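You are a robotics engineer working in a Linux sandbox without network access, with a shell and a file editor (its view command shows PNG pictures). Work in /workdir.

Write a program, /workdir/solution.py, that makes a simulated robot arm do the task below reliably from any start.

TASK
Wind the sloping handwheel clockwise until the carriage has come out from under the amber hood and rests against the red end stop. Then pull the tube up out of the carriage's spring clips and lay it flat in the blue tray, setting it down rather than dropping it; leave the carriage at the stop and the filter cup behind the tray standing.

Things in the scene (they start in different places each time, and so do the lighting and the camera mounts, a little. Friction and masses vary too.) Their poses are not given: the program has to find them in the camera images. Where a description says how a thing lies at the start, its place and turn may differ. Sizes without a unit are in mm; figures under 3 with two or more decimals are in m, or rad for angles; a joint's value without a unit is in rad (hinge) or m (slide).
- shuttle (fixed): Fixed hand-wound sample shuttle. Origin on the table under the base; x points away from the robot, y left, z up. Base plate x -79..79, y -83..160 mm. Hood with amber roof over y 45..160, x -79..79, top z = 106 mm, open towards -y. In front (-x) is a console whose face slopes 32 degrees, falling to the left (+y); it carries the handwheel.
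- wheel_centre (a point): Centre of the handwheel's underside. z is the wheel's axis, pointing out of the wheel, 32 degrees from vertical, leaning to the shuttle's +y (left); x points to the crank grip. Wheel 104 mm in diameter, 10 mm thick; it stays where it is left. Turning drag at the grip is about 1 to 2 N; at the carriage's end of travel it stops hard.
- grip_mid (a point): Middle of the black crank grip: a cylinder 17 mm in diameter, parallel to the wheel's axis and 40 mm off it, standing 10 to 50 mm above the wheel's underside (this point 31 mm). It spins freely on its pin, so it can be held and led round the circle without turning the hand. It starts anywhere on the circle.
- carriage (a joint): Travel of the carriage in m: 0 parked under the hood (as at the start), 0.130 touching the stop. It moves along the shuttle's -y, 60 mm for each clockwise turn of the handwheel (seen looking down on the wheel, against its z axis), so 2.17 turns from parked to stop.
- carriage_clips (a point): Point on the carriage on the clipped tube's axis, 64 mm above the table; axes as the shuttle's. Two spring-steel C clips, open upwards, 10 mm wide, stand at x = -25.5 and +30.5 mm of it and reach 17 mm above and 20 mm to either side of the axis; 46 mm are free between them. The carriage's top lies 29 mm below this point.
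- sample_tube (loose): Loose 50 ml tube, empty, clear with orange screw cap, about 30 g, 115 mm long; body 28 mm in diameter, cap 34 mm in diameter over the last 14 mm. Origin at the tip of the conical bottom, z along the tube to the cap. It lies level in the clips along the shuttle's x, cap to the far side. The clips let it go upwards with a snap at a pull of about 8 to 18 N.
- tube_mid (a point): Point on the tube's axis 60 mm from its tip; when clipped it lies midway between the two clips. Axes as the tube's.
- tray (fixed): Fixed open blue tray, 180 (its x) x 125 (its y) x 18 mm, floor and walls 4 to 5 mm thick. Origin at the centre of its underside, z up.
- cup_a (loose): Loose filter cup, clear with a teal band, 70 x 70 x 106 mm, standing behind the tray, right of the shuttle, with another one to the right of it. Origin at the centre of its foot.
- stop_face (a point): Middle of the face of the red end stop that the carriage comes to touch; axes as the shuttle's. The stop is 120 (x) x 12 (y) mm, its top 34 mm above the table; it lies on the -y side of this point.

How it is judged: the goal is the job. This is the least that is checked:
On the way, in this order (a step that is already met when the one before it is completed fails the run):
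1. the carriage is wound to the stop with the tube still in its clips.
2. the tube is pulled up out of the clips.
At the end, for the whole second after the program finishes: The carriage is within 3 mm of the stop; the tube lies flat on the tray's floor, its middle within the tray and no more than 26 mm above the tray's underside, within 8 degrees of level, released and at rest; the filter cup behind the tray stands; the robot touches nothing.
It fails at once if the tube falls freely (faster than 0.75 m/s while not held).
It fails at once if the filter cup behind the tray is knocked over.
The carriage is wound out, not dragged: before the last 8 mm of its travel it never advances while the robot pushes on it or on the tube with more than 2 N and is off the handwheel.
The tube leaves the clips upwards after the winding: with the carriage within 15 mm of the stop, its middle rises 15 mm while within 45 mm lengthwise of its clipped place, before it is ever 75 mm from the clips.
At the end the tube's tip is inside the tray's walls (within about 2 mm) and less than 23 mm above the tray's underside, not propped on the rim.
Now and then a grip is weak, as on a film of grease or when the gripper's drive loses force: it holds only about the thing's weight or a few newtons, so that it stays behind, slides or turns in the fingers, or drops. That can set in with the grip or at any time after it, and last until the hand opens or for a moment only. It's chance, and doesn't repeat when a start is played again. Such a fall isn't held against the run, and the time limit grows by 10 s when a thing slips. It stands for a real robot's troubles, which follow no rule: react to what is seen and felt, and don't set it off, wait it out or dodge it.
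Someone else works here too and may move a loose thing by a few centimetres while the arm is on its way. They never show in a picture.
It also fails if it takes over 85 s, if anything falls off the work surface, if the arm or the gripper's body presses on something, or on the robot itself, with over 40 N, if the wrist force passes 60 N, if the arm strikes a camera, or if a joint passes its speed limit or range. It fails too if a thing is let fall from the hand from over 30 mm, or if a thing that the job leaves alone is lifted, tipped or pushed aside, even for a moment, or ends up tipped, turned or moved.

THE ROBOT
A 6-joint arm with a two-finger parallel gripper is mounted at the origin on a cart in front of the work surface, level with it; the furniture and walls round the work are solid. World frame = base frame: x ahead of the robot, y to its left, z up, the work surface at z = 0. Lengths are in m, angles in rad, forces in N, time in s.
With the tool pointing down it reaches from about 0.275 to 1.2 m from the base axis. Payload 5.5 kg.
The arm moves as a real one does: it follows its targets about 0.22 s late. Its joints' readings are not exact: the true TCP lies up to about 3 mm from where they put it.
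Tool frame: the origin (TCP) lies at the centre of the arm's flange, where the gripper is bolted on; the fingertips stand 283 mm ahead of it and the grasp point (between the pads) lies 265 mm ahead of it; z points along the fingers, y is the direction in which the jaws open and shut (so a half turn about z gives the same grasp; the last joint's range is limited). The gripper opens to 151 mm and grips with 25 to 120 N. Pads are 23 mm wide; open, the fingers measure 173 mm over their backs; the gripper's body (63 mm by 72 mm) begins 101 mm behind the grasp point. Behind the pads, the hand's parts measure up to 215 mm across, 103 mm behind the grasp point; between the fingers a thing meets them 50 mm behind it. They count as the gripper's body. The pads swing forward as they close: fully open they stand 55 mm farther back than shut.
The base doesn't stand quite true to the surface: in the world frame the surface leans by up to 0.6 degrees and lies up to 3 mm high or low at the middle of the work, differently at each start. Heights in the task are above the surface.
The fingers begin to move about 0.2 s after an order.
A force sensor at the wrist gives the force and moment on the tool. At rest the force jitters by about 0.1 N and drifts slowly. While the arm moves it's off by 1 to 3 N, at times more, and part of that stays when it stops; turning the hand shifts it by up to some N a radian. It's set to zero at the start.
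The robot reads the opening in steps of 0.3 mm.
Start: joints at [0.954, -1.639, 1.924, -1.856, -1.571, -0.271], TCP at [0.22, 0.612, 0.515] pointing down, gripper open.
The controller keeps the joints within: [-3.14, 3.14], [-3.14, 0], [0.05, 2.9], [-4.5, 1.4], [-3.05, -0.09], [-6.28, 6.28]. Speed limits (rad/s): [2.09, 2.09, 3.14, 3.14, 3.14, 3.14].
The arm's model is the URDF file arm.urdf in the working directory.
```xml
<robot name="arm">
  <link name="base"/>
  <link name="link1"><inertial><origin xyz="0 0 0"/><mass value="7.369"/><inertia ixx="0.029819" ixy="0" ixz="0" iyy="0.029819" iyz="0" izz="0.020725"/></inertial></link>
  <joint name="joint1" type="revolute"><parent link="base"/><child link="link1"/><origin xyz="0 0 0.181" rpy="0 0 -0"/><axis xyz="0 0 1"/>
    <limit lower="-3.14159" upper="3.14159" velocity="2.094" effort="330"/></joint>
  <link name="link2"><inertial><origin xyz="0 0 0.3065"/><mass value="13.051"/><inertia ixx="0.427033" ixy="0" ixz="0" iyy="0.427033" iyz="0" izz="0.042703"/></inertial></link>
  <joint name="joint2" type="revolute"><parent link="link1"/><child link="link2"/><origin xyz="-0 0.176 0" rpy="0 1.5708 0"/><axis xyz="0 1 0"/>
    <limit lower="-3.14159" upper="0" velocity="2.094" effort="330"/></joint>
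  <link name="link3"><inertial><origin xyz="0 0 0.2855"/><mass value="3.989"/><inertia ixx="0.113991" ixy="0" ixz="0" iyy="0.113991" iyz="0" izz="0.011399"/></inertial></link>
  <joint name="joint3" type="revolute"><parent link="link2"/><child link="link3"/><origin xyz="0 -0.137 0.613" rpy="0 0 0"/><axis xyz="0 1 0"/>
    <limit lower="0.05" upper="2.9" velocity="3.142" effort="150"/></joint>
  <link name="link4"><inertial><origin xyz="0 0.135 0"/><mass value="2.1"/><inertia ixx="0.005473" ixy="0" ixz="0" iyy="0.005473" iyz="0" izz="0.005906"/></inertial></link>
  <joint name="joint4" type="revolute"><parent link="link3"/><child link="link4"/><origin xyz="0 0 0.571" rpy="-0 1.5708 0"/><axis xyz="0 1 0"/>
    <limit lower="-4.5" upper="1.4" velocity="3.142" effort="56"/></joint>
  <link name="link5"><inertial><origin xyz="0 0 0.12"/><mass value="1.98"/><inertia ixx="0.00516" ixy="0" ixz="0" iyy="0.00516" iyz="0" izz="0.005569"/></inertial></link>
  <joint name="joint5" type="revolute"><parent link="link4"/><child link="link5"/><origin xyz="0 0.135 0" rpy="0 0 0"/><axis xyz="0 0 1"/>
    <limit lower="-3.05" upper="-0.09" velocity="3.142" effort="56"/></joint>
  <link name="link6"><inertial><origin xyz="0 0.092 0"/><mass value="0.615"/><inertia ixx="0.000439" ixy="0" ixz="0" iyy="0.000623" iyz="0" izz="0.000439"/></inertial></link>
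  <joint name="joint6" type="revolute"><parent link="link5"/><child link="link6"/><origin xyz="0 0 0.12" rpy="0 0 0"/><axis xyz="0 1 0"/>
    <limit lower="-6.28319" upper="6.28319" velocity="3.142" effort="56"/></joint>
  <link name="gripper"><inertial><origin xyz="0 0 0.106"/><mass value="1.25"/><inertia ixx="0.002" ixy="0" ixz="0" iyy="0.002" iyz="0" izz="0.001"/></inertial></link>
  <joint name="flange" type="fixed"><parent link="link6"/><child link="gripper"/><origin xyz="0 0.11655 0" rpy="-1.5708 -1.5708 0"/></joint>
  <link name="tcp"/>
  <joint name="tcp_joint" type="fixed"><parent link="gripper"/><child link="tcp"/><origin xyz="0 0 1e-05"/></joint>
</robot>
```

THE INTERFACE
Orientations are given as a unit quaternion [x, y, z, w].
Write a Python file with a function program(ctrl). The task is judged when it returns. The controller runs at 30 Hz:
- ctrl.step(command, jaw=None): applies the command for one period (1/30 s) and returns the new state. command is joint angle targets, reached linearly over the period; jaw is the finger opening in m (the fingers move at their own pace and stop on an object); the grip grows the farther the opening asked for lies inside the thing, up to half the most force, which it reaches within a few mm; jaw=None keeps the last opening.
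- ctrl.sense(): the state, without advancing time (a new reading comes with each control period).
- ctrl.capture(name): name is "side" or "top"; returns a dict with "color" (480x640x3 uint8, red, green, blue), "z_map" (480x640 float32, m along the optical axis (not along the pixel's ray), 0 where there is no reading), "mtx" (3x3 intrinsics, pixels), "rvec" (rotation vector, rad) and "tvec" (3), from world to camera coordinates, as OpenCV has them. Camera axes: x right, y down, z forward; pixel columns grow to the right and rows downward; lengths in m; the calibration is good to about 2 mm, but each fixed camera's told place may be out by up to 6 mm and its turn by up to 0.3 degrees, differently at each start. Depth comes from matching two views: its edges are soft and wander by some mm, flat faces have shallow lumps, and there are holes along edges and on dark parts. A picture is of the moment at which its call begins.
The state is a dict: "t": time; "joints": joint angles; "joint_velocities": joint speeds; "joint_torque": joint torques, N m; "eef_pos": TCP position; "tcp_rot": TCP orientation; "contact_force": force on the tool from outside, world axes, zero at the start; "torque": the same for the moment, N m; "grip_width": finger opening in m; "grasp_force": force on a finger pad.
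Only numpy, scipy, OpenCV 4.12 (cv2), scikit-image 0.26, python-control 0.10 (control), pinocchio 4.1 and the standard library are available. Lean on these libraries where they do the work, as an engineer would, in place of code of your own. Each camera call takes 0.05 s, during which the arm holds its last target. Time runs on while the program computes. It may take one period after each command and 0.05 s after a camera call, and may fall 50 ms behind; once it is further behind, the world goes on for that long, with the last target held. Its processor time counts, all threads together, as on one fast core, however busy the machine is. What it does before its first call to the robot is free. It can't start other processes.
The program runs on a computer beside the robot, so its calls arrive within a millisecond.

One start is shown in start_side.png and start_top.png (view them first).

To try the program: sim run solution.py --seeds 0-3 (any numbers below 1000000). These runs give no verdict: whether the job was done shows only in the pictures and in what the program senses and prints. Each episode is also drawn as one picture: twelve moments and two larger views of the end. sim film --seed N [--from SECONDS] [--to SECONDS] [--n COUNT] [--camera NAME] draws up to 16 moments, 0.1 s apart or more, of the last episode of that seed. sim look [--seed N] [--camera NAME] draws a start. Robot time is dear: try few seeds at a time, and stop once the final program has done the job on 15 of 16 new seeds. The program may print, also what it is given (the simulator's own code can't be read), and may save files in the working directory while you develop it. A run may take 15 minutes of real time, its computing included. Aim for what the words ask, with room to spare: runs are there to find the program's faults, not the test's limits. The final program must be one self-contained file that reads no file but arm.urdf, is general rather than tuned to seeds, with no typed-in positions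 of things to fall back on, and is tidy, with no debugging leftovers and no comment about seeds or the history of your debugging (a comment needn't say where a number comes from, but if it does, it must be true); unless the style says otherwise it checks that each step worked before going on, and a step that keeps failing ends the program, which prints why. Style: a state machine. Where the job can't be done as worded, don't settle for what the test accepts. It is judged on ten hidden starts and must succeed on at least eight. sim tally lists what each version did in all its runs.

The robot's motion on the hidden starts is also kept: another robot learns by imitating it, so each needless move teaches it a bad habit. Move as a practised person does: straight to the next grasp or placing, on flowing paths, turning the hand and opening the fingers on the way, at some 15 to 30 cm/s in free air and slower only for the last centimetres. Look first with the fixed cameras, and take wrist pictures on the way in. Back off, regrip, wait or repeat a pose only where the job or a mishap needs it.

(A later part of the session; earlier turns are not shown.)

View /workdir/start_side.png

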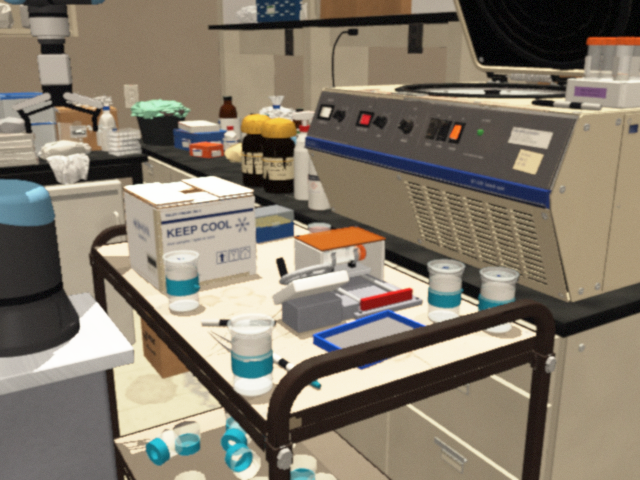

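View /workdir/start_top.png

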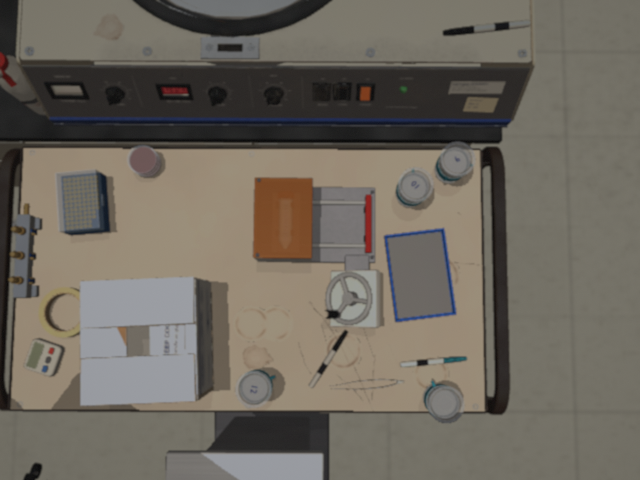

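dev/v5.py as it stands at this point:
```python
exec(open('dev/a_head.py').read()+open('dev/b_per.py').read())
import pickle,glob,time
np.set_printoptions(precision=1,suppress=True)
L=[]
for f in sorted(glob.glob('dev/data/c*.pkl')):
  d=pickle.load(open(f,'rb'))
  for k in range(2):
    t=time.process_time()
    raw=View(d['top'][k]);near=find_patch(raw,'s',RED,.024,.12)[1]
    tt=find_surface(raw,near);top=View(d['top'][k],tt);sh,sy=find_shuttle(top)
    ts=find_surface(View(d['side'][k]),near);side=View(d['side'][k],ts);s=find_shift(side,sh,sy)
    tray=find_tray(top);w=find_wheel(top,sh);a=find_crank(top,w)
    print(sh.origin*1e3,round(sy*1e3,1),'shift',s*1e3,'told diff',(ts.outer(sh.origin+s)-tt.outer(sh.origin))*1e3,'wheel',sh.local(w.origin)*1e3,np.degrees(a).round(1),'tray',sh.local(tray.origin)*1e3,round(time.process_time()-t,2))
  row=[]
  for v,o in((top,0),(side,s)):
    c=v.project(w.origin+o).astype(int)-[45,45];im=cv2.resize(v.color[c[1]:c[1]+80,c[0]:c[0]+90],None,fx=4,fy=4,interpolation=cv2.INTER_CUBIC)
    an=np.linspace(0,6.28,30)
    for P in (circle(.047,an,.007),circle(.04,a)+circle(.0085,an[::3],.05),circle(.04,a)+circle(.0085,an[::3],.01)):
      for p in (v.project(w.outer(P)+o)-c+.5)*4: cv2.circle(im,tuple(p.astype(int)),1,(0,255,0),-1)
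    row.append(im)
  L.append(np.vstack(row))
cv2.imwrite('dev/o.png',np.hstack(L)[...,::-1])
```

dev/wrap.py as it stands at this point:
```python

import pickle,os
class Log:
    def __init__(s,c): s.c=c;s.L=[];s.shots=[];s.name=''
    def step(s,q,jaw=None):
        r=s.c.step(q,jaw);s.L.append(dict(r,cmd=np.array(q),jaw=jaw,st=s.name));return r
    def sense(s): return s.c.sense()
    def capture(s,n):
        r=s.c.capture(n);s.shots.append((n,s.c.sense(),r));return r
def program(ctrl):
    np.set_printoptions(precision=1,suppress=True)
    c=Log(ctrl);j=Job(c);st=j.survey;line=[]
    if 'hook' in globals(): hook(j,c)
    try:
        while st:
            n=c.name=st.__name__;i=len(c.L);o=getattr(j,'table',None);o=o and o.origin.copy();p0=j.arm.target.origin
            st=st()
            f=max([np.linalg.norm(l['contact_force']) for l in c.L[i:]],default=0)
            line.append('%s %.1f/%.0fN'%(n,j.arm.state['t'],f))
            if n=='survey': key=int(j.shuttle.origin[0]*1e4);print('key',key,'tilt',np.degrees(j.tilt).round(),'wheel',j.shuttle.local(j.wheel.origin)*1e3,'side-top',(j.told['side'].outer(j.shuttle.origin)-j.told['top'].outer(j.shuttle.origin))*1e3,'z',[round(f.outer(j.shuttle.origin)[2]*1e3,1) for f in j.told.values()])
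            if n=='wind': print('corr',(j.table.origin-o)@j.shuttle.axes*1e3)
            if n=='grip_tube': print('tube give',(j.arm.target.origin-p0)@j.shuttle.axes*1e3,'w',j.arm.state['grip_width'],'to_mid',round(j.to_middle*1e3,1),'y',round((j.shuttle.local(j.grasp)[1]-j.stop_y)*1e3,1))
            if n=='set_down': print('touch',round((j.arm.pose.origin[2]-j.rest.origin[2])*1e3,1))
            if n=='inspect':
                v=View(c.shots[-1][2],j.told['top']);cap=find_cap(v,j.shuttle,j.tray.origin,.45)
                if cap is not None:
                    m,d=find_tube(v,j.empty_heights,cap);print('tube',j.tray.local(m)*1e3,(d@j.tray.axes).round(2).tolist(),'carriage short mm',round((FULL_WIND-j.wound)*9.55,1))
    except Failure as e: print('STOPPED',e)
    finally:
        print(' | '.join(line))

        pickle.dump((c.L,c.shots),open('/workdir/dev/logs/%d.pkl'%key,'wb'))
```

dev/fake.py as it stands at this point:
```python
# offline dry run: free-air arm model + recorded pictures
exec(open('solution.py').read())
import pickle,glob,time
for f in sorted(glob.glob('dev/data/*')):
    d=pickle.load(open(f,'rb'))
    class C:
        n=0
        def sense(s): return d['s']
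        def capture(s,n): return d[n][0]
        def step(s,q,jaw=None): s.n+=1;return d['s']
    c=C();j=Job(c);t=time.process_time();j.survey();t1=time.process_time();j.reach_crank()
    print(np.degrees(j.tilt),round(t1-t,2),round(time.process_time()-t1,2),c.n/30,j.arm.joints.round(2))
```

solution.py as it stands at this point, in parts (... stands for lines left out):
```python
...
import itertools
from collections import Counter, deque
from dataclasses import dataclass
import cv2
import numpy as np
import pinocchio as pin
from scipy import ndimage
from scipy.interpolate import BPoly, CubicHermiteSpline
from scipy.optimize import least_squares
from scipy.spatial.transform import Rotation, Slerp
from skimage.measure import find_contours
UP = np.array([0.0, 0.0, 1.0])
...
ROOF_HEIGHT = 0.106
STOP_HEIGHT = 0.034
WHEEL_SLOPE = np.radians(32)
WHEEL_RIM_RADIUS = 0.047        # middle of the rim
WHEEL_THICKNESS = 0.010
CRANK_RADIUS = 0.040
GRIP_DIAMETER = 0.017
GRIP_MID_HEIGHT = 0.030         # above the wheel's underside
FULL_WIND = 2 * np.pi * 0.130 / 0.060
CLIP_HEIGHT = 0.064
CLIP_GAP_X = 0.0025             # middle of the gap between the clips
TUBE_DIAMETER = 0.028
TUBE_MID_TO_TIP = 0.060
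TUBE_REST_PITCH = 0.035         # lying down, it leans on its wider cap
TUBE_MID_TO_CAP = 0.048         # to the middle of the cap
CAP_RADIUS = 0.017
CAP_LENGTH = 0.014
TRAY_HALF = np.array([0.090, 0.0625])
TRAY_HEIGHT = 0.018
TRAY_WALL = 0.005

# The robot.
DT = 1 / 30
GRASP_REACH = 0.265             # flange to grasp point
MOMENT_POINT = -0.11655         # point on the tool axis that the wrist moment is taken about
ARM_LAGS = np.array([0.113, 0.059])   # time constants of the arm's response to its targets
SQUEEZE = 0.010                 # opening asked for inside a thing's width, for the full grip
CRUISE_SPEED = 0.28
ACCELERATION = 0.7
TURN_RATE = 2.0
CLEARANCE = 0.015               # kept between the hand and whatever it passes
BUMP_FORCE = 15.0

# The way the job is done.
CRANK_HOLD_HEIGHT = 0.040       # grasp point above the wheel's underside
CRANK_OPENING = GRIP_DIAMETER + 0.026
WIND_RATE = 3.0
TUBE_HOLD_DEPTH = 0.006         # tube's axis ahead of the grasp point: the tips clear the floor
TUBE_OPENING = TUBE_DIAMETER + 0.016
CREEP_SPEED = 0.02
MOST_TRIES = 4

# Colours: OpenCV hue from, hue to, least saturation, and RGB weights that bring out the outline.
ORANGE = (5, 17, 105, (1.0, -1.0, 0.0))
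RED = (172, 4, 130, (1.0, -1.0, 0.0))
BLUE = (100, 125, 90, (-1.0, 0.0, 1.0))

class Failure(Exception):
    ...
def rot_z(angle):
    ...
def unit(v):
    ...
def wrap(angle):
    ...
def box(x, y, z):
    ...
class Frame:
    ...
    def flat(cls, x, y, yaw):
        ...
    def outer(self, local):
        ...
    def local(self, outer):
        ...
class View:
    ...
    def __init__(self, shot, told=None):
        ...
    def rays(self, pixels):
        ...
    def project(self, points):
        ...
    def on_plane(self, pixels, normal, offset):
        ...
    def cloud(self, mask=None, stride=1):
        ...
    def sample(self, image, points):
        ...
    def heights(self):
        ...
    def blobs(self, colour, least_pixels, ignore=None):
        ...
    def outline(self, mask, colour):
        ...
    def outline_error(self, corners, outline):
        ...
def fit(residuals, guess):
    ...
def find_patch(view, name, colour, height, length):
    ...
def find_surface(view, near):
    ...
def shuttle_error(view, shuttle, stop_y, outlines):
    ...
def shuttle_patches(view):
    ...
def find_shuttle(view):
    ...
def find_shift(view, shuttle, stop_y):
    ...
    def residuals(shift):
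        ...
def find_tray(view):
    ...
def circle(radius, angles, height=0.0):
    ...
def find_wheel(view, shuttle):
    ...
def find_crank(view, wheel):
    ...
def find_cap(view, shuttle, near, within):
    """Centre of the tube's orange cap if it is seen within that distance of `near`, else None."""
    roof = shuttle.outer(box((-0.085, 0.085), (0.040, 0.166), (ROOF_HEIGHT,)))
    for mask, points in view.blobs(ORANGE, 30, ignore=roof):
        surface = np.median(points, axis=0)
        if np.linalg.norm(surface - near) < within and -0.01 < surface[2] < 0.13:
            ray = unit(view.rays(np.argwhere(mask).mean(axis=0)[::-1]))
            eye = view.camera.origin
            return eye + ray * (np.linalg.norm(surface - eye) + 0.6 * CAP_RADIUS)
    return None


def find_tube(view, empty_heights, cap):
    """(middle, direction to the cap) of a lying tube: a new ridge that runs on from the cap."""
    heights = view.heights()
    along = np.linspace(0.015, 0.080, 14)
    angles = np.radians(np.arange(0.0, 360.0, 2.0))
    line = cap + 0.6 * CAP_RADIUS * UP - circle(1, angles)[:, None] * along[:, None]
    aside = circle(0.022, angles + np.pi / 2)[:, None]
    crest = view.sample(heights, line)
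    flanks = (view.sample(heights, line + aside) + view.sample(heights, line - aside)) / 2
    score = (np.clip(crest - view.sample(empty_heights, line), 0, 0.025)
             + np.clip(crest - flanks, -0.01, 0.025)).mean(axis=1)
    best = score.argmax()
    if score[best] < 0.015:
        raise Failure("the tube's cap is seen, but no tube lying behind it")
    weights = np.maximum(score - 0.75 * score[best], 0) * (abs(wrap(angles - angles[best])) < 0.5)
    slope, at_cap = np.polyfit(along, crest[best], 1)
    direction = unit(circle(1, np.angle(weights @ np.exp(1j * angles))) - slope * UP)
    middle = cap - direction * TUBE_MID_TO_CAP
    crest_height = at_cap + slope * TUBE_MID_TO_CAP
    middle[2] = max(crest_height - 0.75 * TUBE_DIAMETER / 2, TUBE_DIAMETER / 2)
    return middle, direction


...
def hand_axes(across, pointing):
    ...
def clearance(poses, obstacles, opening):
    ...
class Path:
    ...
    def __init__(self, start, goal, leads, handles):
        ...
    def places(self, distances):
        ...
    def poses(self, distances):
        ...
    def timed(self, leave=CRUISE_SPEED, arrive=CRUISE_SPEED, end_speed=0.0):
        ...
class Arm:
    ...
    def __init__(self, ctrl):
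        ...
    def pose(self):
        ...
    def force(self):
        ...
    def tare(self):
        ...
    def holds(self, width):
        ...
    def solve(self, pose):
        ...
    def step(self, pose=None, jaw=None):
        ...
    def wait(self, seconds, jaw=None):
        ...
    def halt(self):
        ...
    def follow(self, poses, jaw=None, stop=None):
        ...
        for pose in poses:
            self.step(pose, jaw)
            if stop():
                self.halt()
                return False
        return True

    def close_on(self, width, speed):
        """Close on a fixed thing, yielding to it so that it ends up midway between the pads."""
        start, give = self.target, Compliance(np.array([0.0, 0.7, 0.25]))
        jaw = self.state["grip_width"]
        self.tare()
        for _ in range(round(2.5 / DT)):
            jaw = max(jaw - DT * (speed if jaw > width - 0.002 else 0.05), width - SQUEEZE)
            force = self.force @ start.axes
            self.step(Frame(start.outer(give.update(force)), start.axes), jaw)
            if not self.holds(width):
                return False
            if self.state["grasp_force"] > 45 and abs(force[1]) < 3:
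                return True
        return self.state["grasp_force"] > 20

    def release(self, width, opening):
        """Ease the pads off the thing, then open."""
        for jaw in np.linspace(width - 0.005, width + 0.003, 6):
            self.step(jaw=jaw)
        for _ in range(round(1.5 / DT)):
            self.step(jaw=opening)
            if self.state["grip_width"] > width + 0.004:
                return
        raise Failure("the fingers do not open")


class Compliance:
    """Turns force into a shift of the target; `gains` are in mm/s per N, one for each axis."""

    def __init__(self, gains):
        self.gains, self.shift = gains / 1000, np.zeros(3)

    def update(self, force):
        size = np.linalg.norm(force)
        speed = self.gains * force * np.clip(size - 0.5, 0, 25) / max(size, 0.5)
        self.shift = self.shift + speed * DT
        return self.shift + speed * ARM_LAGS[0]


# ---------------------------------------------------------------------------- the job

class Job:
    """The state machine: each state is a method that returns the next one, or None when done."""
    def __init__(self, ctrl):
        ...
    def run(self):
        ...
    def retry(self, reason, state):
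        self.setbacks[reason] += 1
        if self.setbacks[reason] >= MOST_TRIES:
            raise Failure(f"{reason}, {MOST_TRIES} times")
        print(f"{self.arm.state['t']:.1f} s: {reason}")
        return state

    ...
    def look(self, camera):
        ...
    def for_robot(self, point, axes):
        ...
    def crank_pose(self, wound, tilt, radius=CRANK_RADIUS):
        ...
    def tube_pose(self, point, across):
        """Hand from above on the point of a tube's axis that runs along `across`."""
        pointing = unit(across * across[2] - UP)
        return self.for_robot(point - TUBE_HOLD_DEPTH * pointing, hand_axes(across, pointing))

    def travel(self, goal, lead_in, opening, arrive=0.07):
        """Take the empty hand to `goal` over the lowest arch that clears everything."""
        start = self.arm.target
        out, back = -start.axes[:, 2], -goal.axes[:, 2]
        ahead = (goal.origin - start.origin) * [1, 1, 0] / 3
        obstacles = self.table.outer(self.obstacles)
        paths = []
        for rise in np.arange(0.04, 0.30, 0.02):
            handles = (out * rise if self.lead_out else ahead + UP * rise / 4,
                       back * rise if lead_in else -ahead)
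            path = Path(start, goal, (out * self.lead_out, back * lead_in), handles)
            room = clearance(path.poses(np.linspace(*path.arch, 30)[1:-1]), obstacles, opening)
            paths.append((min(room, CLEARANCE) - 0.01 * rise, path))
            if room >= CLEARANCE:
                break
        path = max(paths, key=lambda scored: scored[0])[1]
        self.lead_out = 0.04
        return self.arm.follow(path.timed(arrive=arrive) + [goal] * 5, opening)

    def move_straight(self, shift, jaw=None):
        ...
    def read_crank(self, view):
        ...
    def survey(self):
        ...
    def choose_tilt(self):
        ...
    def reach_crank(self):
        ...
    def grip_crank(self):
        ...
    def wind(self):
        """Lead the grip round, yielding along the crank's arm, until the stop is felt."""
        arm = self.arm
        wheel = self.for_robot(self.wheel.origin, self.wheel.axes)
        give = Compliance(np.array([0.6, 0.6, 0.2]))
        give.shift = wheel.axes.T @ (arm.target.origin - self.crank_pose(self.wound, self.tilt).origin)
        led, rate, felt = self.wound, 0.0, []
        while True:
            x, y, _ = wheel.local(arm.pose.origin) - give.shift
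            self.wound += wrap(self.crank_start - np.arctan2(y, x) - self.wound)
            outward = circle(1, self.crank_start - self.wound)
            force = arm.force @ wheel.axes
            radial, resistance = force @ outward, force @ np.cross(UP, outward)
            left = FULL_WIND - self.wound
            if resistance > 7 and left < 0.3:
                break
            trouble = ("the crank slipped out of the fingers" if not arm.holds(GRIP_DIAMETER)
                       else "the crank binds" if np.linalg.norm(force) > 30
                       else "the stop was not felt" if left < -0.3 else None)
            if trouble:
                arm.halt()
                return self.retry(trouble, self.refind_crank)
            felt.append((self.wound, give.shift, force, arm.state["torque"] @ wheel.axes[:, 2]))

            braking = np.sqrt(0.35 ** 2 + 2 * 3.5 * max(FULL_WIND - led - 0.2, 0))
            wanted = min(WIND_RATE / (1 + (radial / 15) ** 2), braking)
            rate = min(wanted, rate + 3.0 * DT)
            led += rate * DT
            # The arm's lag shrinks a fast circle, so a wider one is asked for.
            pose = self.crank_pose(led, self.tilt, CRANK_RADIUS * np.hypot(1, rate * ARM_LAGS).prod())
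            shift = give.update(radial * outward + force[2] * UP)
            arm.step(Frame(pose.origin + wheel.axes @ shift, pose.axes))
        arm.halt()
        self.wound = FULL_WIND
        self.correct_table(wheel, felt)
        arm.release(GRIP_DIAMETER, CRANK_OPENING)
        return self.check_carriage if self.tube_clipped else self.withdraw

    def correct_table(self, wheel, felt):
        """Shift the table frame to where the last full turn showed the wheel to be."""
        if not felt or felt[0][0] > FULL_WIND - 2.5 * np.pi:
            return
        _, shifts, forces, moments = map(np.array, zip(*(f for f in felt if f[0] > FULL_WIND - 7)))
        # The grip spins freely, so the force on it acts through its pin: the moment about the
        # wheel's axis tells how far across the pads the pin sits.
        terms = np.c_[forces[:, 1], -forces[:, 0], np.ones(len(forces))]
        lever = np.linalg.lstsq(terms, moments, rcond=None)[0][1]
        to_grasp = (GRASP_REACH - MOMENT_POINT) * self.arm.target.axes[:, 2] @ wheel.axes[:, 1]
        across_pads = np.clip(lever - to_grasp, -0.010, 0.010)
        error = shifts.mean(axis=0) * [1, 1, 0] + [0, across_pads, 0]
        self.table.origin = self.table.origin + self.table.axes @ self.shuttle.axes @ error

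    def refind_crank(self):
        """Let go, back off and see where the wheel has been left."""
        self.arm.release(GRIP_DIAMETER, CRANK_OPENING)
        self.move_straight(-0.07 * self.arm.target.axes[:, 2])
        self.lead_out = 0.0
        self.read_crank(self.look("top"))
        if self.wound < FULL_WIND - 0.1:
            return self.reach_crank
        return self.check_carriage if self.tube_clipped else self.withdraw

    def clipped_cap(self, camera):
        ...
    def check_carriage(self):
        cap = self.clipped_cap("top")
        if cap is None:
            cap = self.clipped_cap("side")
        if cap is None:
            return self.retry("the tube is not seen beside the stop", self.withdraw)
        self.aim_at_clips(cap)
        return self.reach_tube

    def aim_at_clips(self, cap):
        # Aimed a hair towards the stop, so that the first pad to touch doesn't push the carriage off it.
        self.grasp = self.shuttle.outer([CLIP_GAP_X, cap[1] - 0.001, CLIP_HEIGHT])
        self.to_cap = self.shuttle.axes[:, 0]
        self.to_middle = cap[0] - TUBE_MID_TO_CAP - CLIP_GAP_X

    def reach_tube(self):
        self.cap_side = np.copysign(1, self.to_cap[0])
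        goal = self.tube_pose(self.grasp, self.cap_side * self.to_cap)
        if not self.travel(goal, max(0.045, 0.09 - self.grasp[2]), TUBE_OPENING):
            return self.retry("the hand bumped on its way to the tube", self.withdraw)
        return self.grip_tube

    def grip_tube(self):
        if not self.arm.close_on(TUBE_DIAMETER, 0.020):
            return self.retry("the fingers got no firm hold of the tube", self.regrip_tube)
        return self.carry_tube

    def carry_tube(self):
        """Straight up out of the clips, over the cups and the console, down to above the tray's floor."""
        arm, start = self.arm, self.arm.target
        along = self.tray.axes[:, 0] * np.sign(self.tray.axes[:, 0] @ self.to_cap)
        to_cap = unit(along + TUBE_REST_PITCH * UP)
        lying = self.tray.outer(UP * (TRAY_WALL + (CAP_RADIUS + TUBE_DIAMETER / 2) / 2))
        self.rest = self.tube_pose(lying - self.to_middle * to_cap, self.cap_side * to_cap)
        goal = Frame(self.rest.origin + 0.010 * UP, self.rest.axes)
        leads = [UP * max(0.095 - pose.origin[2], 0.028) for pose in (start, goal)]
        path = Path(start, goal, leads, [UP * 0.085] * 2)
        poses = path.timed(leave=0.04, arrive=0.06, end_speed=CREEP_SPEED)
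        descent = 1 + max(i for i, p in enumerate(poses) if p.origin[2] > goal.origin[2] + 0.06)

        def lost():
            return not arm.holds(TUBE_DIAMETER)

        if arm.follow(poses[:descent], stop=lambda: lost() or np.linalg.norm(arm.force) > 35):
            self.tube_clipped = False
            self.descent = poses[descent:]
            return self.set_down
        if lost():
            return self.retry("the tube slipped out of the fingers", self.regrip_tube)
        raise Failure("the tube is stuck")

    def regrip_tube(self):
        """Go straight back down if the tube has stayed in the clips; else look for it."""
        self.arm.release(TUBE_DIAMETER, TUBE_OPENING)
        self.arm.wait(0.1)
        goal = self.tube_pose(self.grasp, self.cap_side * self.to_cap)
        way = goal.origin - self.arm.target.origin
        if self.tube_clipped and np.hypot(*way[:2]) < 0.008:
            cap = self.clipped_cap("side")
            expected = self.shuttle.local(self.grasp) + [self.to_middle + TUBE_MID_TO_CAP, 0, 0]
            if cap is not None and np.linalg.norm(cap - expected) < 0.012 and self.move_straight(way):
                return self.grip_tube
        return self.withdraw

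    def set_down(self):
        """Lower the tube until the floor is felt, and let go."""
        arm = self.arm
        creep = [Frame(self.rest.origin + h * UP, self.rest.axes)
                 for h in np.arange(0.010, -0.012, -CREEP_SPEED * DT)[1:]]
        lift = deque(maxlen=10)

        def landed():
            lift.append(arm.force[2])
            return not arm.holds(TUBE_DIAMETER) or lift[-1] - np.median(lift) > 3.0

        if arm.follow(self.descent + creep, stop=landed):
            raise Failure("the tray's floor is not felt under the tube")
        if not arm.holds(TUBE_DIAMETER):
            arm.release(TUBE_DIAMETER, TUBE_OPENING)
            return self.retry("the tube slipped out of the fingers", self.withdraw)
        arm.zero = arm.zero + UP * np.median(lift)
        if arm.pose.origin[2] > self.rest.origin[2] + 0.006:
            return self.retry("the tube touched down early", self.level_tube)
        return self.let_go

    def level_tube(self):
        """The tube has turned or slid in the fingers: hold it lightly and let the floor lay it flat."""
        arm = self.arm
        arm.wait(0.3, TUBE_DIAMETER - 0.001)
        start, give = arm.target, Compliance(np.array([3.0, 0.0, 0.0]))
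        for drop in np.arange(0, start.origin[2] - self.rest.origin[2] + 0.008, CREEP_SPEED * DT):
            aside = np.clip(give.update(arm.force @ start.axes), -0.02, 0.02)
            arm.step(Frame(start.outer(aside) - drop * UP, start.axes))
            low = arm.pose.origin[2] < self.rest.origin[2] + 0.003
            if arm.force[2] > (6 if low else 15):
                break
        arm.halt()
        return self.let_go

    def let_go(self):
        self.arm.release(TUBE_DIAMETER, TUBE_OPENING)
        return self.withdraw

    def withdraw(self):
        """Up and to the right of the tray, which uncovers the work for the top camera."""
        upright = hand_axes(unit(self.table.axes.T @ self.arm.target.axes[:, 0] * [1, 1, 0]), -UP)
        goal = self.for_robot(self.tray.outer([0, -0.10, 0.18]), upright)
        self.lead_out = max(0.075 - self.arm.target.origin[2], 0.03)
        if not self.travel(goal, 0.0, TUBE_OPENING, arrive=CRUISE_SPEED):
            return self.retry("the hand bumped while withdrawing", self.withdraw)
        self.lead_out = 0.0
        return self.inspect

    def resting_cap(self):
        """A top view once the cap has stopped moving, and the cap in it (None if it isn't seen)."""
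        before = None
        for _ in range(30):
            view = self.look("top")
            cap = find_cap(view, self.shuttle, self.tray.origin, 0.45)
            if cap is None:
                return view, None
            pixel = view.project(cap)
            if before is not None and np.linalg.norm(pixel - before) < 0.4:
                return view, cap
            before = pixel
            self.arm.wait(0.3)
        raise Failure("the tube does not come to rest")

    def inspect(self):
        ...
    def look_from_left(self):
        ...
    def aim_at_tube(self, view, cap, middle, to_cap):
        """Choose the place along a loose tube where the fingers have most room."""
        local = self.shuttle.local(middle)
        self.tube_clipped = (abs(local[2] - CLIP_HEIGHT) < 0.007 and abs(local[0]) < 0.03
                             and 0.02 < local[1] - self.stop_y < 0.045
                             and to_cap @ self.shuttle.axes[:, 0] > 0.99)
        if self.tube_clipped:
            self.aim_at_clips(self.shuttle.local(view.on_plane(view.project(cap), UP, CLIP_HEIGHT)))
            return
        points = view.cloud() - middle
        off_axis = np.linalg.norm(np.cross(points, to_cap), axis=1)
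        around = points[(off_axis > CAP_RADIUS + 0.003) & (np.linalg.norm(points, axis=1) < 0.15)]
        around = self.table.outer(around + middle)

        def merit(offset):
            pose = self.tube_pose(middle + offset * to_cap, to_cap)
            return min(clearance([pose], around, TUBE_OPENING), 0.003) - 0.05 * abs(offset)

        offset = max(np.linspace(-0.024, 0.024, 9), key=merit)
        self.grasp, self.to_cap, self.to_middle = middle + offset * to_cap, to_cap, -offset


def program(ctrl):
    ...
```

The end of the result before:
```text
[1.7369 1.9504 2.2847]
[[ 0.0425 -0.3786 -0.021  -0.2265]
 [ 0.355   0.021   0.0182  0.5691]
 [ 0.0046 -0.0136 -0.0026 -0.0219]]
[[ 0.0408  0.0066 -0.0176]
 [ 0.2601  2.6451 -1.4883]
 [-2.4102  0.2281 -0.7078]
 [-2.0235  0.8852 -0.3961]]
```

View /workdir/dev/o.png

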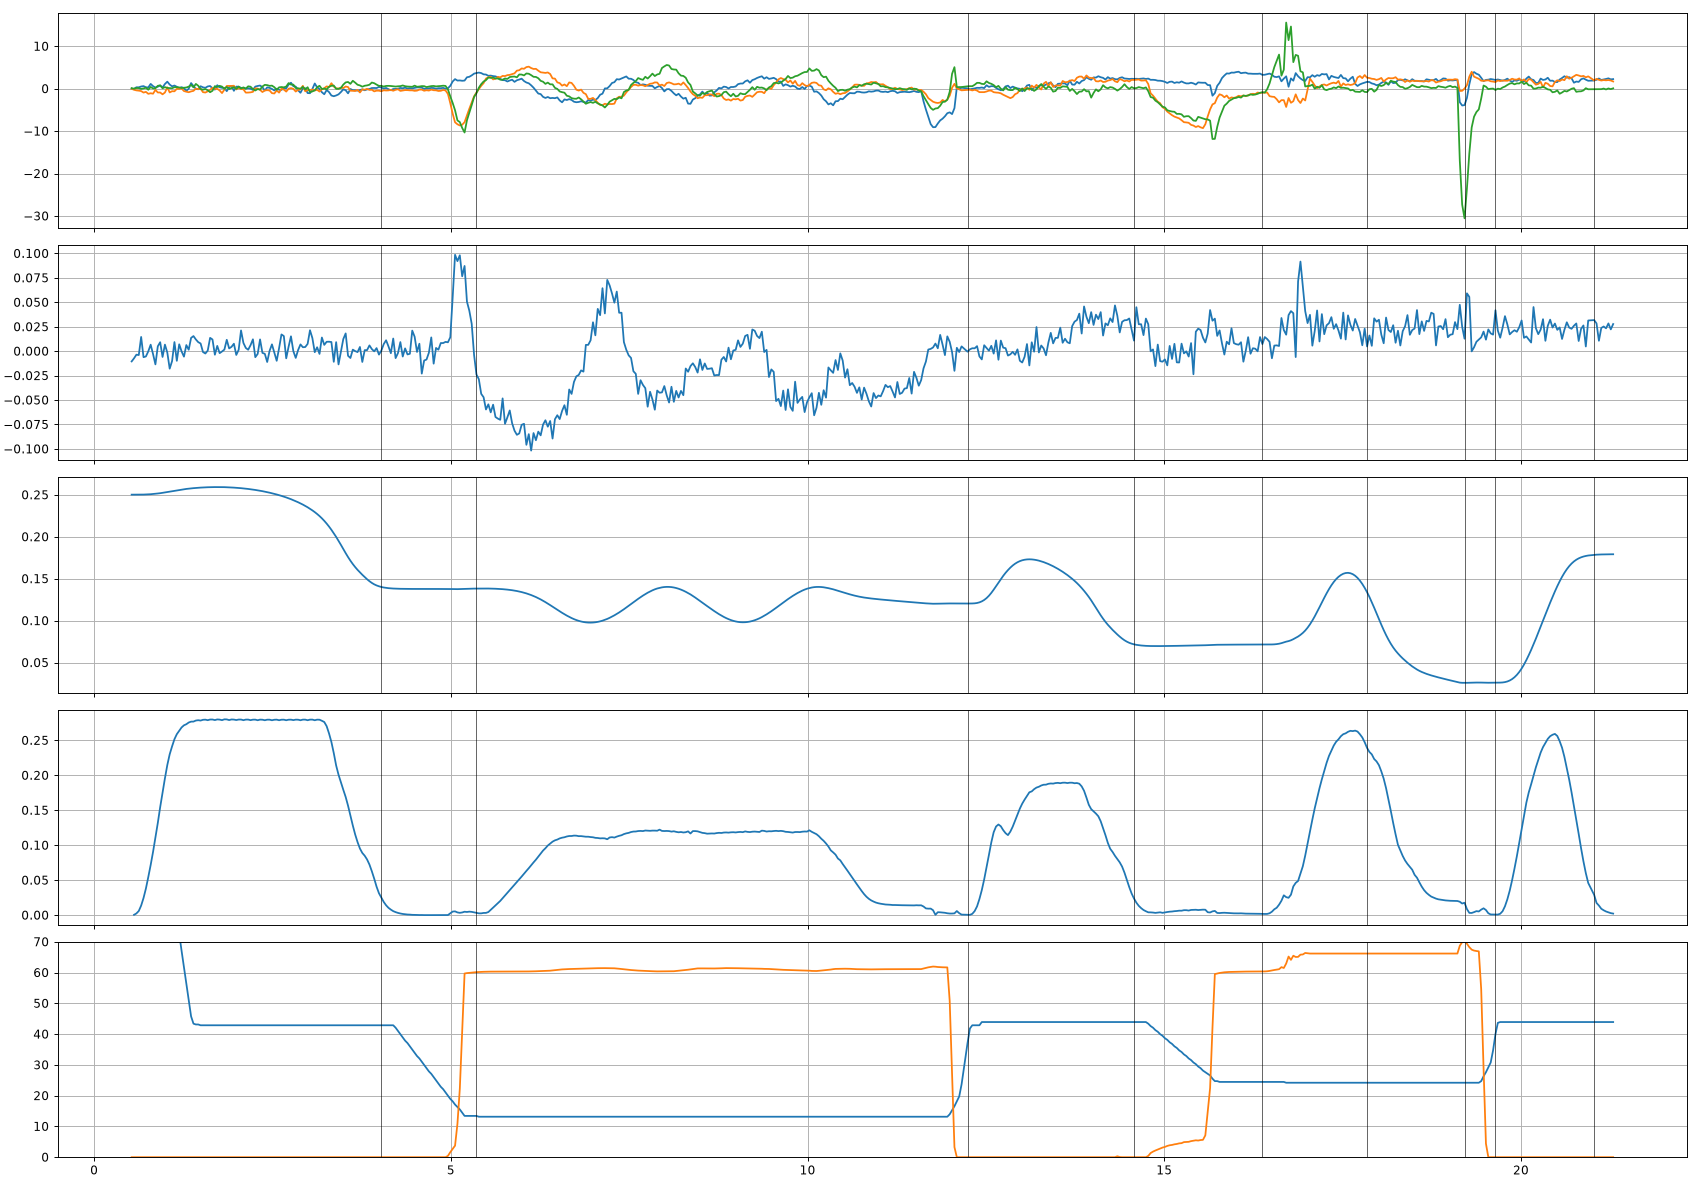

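```bash
cd /workdir; python3 - <<'E'
import re
def sub(f,pairs):
    s=open(f).read()
    for a,b in pairs:
        assert a in s,a
        s=s.replace(a,b)
    open(f,'w').write(s)
def between(f,a,b,new):
    s=open(f).read();i=s.index(a);j=s.index(b,i);open(f,'w').write(s[:i]+new+s[j:])
sub('dev/a_head.py',[("MOMENT_POINT = -0.11655         # point on the tool axis that the wrist moment is taken about\n",""),
("CREEP_SPEED = 0.02\n","CREEP_SPEED = 0.020\nTOUCH_SPEED = 0.007\n"),
("TUBE_OPENING = TUBE_DIAMETER + 0.016","TUBE_OPENING = TUBE_DIAMETER + 0.022"),
("TUBE_HOLD_DEPTH = 0.006         # tube's axis ahead of the grasp point: the tips clear the floor\n",
 "CLIPPED_HOLD = 0.006            # tube's axis ahead of the grasp point: the tips clear the floor\nLOOSE_HOLD = 0.009              # the same for a tube picked up after a fall\n")])
sub('dev/b_per.py',[("< within and -0.01 < surface[2] < 0.13:","< within and -0.01 < surface[2] < near[2] + 0.14:"),
('''    """(middle, direction to the cap) of a lying tube: a new ridge that runs on from the cap."""''',
'''    """(middle, direction to the cap) of the new ridge that runs on from the cap; None if hidden."""'''),
('''    score = (np.clip(crest - view.sample(empty_heights, line), 0, 0.025)
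             + np.clip(crest - flanks, -0.01, 0.025)).mean(axis=1)
    best = score.argmax()
    if score[best] < 0.015:
        raise Failure("the tube's cap is seen, but no tube lying behind it")
''','''    hidden = np.maximum(crest, flanks) > cap[2] + 0.08
    score = (np.clip(crest - view.sample(empty_heights, line), 0, 0.025)
             + np.clip(crest - flanks, -0.01, 0.025))
    score = np.where(hidden, 0, score).mean(axis=1)
    best = score.argmax()
    if score[best] < 0.015 or hidden[best].any():
        return None
''')])
between('dev/c_mot.py','    def close_on(','    def release(','''    def close_on(self, width, speed):
        """Close on a fixed thing, yielding to it so that it ends up midway between the pads."""
        start, give = self.target, Compliance()
        jaw = self.state["grip_width"]
        self.tare()
        for _ in range(round(3.0 / DT)):
            jaw = max(jaw - DT * (speed if jaw > width - 0.002 else 0.05), width - SQUEEZE)
            force = self.force @ start.axes
            # While only one pad can touch, the hand gives way as fast as that pad advances.
            gains = (0, 3.0 if self.state["grip_width"] > width + 0.001 else 0.7, 0.2)
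            self.step(Frame(start.outer(give.update(force, gains, 0.6 * speed)), start.axes), jaw)
            if not self.holds(width):
                return False
            if self.state["grasp_force"] > 45 and abs(force[1]) < 3:
                return True
        return self.state["grasp_force"] > 20

''')
between('dev/c_mot.py','class Compliance','        self.shift = self.shift + speed','''class Compliance:
    """Turns force into a shift of the target."""

    def __init__(self, shift=(0.0, 0.0, 0.0)):
        self.shift = np.array(shift)

    def update(self, force, gains, top_speed=0.02):
        """`gains` are in mm/s per N, one for each axis; the shift returned leads the arm's lag."""
        felt = force * max(1 - 0.5 / (np.linalg.norm(force) + 1e-9), 0)
        speed = np.clip(felt * gains / 1000, -top_speed, top_speed)
''')
f='dev/d_job.py'
sub(f,[('''        give = Compliance(np.array([0.6, 0.6, 0.2]))
        give.shift = wheel.axes.T @ (arm.target.origin - self.crank_pose(self.wound, self.tilt).origin)
        led, rate, felt = self.wound, 0.0, []''','''        nominal = self.crank_pose(self.wound, self.tilt)
        give = Compliance((arm.target.origin - nominal.origin) @ wheel.axes)
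        led, rate, last_turn = self.wound, 0.0, []'''),
('''            felt.append((self.wound, give.shift, force, arm.state["torque"] @ wheel.axes[:, 2]))
''','''            if 0.3 < left < 0.3 + 2 * np.pi:
                last_turn.append(give.shift)
'''),
("give.update(radial * outward + force[2] * UP)","give.update(radial * outward + force[2] * UP, (0.6, 0.6, 0.15))"),
("        self.correct_table(wheel, felt)\n",'''        if len(last_turn) * DT > 2 * np.pi / WIND_RATE:
            # The pads centre the grip along the wheel's x, so that much of the shift is camera error.
            self.table.origin = self.table.origin + wheel.axes[:, 0] * np.mean(last_turn, axis=0)[0]
'''),
("TUBE_HOLD_DEPTH","self.hold"),
("cap[1] - 0.001, CLIP_HEIGHT])\n        self.to_cap = self.shuttle.axes[:, 0]","cap[1] - 0.002, CLIP_HEIGHT])\n        self.to_cap, self.hold = self.shuttle.axes[:, 0], CLIPPED_HOLD"),
("        self.grasp, self.to_cap, self.to_middle = middle + offset * to_cap, to_cap, -offset","        self.grasp, self.to_cap, self.to_middle = middle + offset * to_cap, to_cap, -offset"),
("        points = view.cloud() - middle\n","        if abs(to_cap[2]) > 0.6:\n            raise Failure(\"the tube leans too steeply to be picked up\")\n        self.hold = LOOSE_HOLD\n        points = view.cloud() - middle\n"),
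("        if not self.travel(goal, max(0.045, 0.09 - self.grasp[2]), TUBE_OPENING):","        arrive = 0.07 if self.tube_clipped else CREEP_SPEED\n        if not self.travel(goal, max(0.045, 0.09 - self.grasp[2]), TUBE_OPENING, arrive):"),
("            paths.append((min(room, CLEARANCE) - 0.01 * rise, path))","            paths.append((room, path))"),
("        path = max(paths, key=lambda scored: scored[0])[1]\n","        most = max(room for room, _ in paths)\n        if most == 0:\n            raise Failure(\"there is no free way for the hand\")\n        path = next(path for room, path in paths if room >= min(0.8 * most, CLEARANCE))\n"),
])
between(f,'    def correct_table','    def refind_crank','')
between(f,'    def carry_tube','    def regrip_tube','''    def carry_tube(self):
        """Straight up out of the clips and over the cups and the console, to above the tray."""
        arm, start = self.arm, self.arm.target
        along = self.tray.axes[:, 0] * np.sign(self.tray.axes[:, 0] @ self.to_cap)
        to_cap = unit(along + TUBE_REST_PITCH * UP)
        lying = self.tray.outer(UP * (TRAY_WALL + (CAP_RADIUS + TUBE_DIAMETER / 2) / 2))
        self.rest = self.tube_pose(lying - self.to_middle * to_cap, self.cap_side * to_cap)
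        goal = self.above_rest(0.014)
        leads = [UP * max(0.095 - pose.origin[2], 0.028) for pose in (start, goal)]
        self.path = Path(start, goal, leads, [UP * 0.085] * 2)
        poses = self.path.timed(leave=0.04, arrive=0.10, end_speed=CREEP_SPEED)
        over_tray = max(i for i, pose in enumerate(poses) if pose.origin[2] > goal.origin[2] + 0.085)
        self.descent = poses[over_tray:]
        if arm.follow(poses[:over_tray],
                      stop=lambda: not arm.holds(TUBE_DIAMETER) or np.linalg.norm(arm.force) > 35):
            self.tube_clipped = False
            return self.set_down
        if arm.holds(TUBE_DIAMETER):
            raise Failure("the tube is stuck")
        return self.retry("the tube slipped out of the fingers", self.regrip_tube)

    def above_rest(self, height):
        return Frame(self.rest.origin + height * UP, self.rest.axes)

    def tube_sits_true(self):
        """Whether the side camera sees the cap at the height where it was taken into the hand."""
        offset = [self.cap_side * (self.to_middle + TUBE_MID_TO_CAP), 0, self.hold]
        expected = self.table.local(self.arm.pose.outer(offset))
        view = self.look("side")
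        cap = find_cap(view, self.shuttle, expected, 0.04)
        return cap is not None and abs(view.camera.local(cap) - view.camera.local(expected))[1] < 0.010

'''.replace("self.path = Path","path = Path").replace("self.path.timed","path.timed"))
between(f,'    def set_down','    def let_go','''    def set_down(self):
        """Lower the tube until the floor is felt; slowly if it has shifted in the fingers."""
        arm = self.arm
        if self.tube_sits_true():
            poses = self.descent[1:]
        else:
            print(f"{arm.state['t']:.1f} s: the tube is not seen square in the fingers, lowering it slowly")
            poses = [pose for pose in self.descent if pose.origin[2] > self.rest.origin[2] + 0.06]
        height = poses[-1].origin[2] - self.rest.origin[2]
        while height > -0.010:
            height -= DT * (CREEP_SPEED if height > 0.0035 else TOUCH_SPEED)
            poses.append(self.above_rest(height))
        lift = deque(maxlen=12)

        def landed():
            lift.append(arm.force[2])
            return not arm.holds(TUBE_DIAMETER) or lift[-1] - np.median(lift) > 3.5

        if arm.follow(poses, stop=landed):
            raise Failure("the tray's floor is not felt under the tube")
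        if not arm.holds(TUBE_DIAMETER):
            return self.retry("the tube slipped out of the fingers", self.let_go)
        arm.zero = arm.zero + UP * np.median(lift)
        if arm.pose.origin[2] > self.rest.origin[2] + 0.006:
            return self.retry("the tube touched down early", self.level_tube)
        return self.let_go

    def level_tube(self):
        """The tube has turned or slid in the fingers: hold it lightly and let the floor lay it flat."""
        arm = self.arm
        arm.wait(0.3, TUBE_DIAMETER - 0.001)
        height, give = arm.target.origin[2] - self.rest.origin[2], Compliance()
        while height > -0.008 and arm.force[2] < (15 if height > 0.002 else 6):
            height -= DT * (CREEP_SPEED if height > 0.0035 else TOUCH_SPEED)
            aside = np.clip(give.update(arm.force @ self.rest.axes, (3.0, 0, 0)), -0.02, 0.02)
            arm.step(Frame(self.above_rest(height).outer(aside), self.rest.axes))
        arm.halt()
        return self.let_go

''')
between(f,'    def withdraw','    def resting_cap','''    def withdraw(self):
        """Up and away to the right of the tray, which uncovers the work for the top camera."""
        across = unit(self.arm.target.axes[:, 0] * [1, 1, 0])
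        lean = Rotation.from_rotvec([LOOK_LEAN, 0, 0]).as_matrix()
        goal = Frame(self.table.outer(self.tray.origin + [0, -0.12, 0.18]), lean @ hand_axes(across, -UP))
        self.lead_out = max(0.075 - self.arm.target.origin[2], 0.03)
        if not self.travel(goal, 0.0, TUBE_OPENING, arrive=CRUISE_SPEED):
            return self.retry("the hand bumped while withdrawing", self.withdraw)
        return self.inspect

''')
sub(f,[('''        if cap is None:
            return self.retry("the tube is not in sight", self.look_from_left)
        middle, to_cap = find_tube(view, self.empty_heights, cap)
''','''        tube = None if cap is None else find_tube(view, self.empty_heights, cap)
        if tube is None:
            on_right = self.table.local(self.arm.target.origin)[1] < self.tray.origin[1]
            return self.retry("the tube is not in sight", self.look_from_left if on_right else self.withdraw)
        middle, to_cap = tube
'''),("self.withdraw)\n        self.lead_out = 0.0\n        return self.inspect","self.withdraw)\n        return self.inspect"),
('''        self.lead_out = 0.04
        return self.arm.follow(path.timed(arrive=arrive) + [goal] * 5, opening)''','''        arrived = self.arm.follow(path.timed(arrive=arrive) + [goal] * 5, opening)
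        self.lead_out = 0.0 if arrived and not lead_in else 0.04
        return arrived''')])
sub('dev/a_head.py',[("MOST_TRIES","LOOK_LEAN = np.radians(25)      # swings the wrist out of the top camera's view of the tray\nMOST_TRIES")])
sub('dev/wrap.py',[("                    m,d=find_tube(v,j.empty_heights,cap);","                    m,d=find_tube(v,j.empty_heights,cap) or (np.zeros(3),)*2;"),
("            if n=='wind':","            if n=='grip_crank' and EXTRA: c.capture('top');c.capture('side')\n            if n=='grip_tube': c.truth=(j.arm.target.origin,j.grasp+.002*j.shuttle.axes[:,1])\n            if n=='wind':"),
("(c.L,c.shots)","(c.L,c.shots,getattr(c,'truth',None))"),("import pickle,os","import pickle,os\nEXTRA=True"),("round(f.outer(j.shuttle.origin)[2]*1e3,1)","round(float(f.outer(j.shuttle.origin)[2])*1e3,1)")])
sub('dev/pl.py',[("L,S=","L,S,*_=")])
E
cat dev/a_head.py dev/b_per.py dev/c_mot.py dev/d_job.py > solution.py
cat > dev/occ.py <<'E'
exec(open('solution.py').read())
import pickle,glob
for f in sorted(glob.glob('dev/data/*')):
    d=pickle.load(open(f,'rb'))
    class C:
        def sense(s): return d['s']
        def capture(s,n): return d[n][0]
        def step(s,q,jaw=None): return d['s']
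    j=Job(C());j.survey();v=View(d['top'][0]);out=[]
    j.reach_crank()
    for off,lean in((.10,0),(.12,.2),(.12,.44),(.08,.44),(.18,0)):
        g=Frame(j.tray.origin+[0,-off,.18],Rotation.from_rotvec([lean,0,0]).as_matrix()@hand_axes(j.tray.axes[:,0],-UP))
        j.arm.joints=np.array([-.8,-1.6,2,-2,-1.57,-.8]);q=j.arm.solve(g);pin.forwardKinematics(j.arm.model,j.arm.data,q)
        M=j.arm.data.oMi;P=np.array([M[4].translation,M[5].translation,M[6].translation,M[5].act(np.array([0,0,-.02])),M[6].act(np.array([0,.1,0]))])
        rays=j.tray.outer(box((-.09,0,.09),(-.06,.06),(0,)))-v.camera.origin;rays/=np.linalg.norm(rays,axis=1)[:,None]
        out.append(np.linalg.norm(np.cross((P-v.camera.origin)[:,None],rays),axis=2).min().round(3))
    print(j.tray.origin.round(2),np.array(out))
E
python3 dev/occ.py
```

```text
[ 0.5  -0.24  0.  ] [0.007 0.085 0.168 0.131 0.067]
[ 0.53 -0.37  0.  ] [0.034 0.127 0.215 0.178 0.107]
[ 0.56 -0.19  0.  ] [0.012 0.062 0.148 0.11  0.046]
[ 0.51 -0.21  0.  ] [0.009 0.082 0.169 0.132 0.065]
[ 0.5 -0.3  0. ] [0.017 0.109 0.2   0.161 0.09 ]
[ 0.49 -0.23  0.  ] [0.01  0.076 0.165 0.128 0.059]
```

```bash
cd /workdir; sed -i 's/\[0, -0.12, 0.18\]/[0, -0.10, 0.18]/' dev/d_job.py; cat > dev/mk.sh <<'E'
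cd /workdir; cat dev/a_head.py dev/b_per.py dev/c_mot.py dev/d_job.py > solution.py; cat solution.py dev/wrap.py > dev/t.py
E
sh dev/mk.sh; rm dev/logs/*; sim run dev/t.py --seeds 1-4
```

```text
seed 1: ran (24.66 s, 2.83 s of it while the program computed)
  peaks (forces smoothed over 0.04 s; joint_speed as a share of its limit): {'wrist_N': 12.59, 'joint_speed': 0.54}
  printed:
    key 6384 tilt 20.0 wheel [-153.2  -27.7   83.4] side-top [  5.1 -14.3   0.8] z [-5.6, -4.8]
    corr [ 0.4  0.  -0. ]
    tube give [ 0.  -0.   0.3] w 0.024458999999999998 to_mid 1.9 y 30.4
    touch 1.3
    22.9 s: done, the tube lies in the tray, the carriage is at the stop
    tube [-1.   1.2 21.7] [1.0, -0.02, 0.03] carriage short mm -0.4
    survey 0.0/0N | reach_crank 6.0/2N | grip_crank 7.2/10N | wind 13.9/14N | check_carriage 13.9/0N | reach_tube 16.4/2N | grip_tube 17.8/9N | carry_tube 19.1/14N | set_down 20.9/10N | let_go 21.3/11N | withdraw 22.6/3N | inspect 22.9/2N
seed 2: ran (22.91 s, 0.78 s of it while the program computed)
  peaks (forces smoothed over 0.04 s; joint_speed as a share of its limit): {'wrist_N': 11.9, 'joint_speed': 0.44}; upsets: ['cup_a was moved 19 mm at 14.2 s']
  printed:
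    key 6624 tilt 28.0 wheel [-156.2  -26.7   84.3] side-top [-0.5  8.5 -2.3] z [4.5, 2.2]
    corr [-1.4  0.  -0. ]
    tube give [-0.  -2.   0.5] w 0.024458999999999998 to_mid 1.5 y 30.1
    touch 0.5
    21.4 s: done, the tube lies in the tray, the carriage is at the stop
    tube [-0.6  6.4 19.8] [1.0, -0.02, 0.07] carriage short mm 1.5
    survey 0.0/0N | reach_crank 4.3/2N | grip_crank 5.5/7N | wind 12.2/13N | check_carriage 12.2/0N | reach_tube 14.6/3N | grip_tube 16.0/11N | carry_tube 17.4/13N | set_down 19.3/9N | let_go 19.7/11N | withdraw 21.1/3N | inspect 21.4/1N
seed 3: ran (23.85 s, 1.05 s of it while the program computed)
  peaks (forces smoothed over 0.04 s; joint_speed as a share of its limit): {'wrist_N': 14.45, 'joint_speed': 0.46}; upsets: ['cup_a was moved 25 mm at 4.4 s']
  printed:
    key 6488 tilt 32.0 wheel [-156.6  -28.5   84.3] side-top [ 2.3  4.6 -7.3] z [0.9, -6.3]
    corr [1.3 0.  0. ]
    tube give [-0.   0.9  0.3] w 0.024458999999999998 to_mid 1.3 y 32.2
    touch -0.6
    22.0 s: done, the tube lies in the tray, the carriage is at the stop
    tube [ 0.2 -1.1 21.1] [1.0, -0.05, 0.08] carriage short mm 0.5
    survey 0.0/0N | reach_crank 4.5/2N | grip_crank 5.7/12N | wind 12.7/15N | check_carriage 12.7/0N | reach_tube 15.1/2N | grip_tube 16.6/10N | carry_tube 17.9/15N | set_down 19.9/10N | let_go 20.3/11N | withdraw 21.7/3N | inspect 22.0/1N
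seed 4: ran (24.41 s, 1.04 s of it while the program computed)
  peaks (forces smoothed over 0.04 s; joint_speed as a share of its limit): {'wrist_N': 19.49, 'joint_speed': 0.45}
  printed:
    key 6553 tilt 32.0 wheel [-155.5  -27.    83.9] side-top [-0.1 -6.8  4.5] z [-3.1, 1.4]
    corr [ 6.2 -0.  -0.1]
    tube give [0.  1.6 0.4] w 0.024722 to_mid 1.5 y 31.9
    touch 2.0
    22.9 s: done, the tube lies in the tray, the carriage is at the stop
    tube [-1.7  1.  22.7] [1.0, -0.03, 0.06] carriage short mm 0.0
    survey 0.0/0N | reach_crank 4.6/3N | grip_crank 5.8/8N | wind 13.8/20N | check_carriage 13.8/0N | reach_tube 16.3/2N | grip_tube 17.8/9N | carry_tube 19.2/14N | set_down 20.8/11N | let_go 21.2/12N | withdraw 22.5/5N | inspect 22.9/1N
seed 1 drawn, picture: /workdir/pics/film_13_1.png
seed 2 drawn, picture: /workdir/pics/film_13_2.png
seed 3 drawn, picture: /workdir/pics/film_13_3.png
seed 4 drawn, picture: /workdir/pics/film_13_4.png
4 run
```

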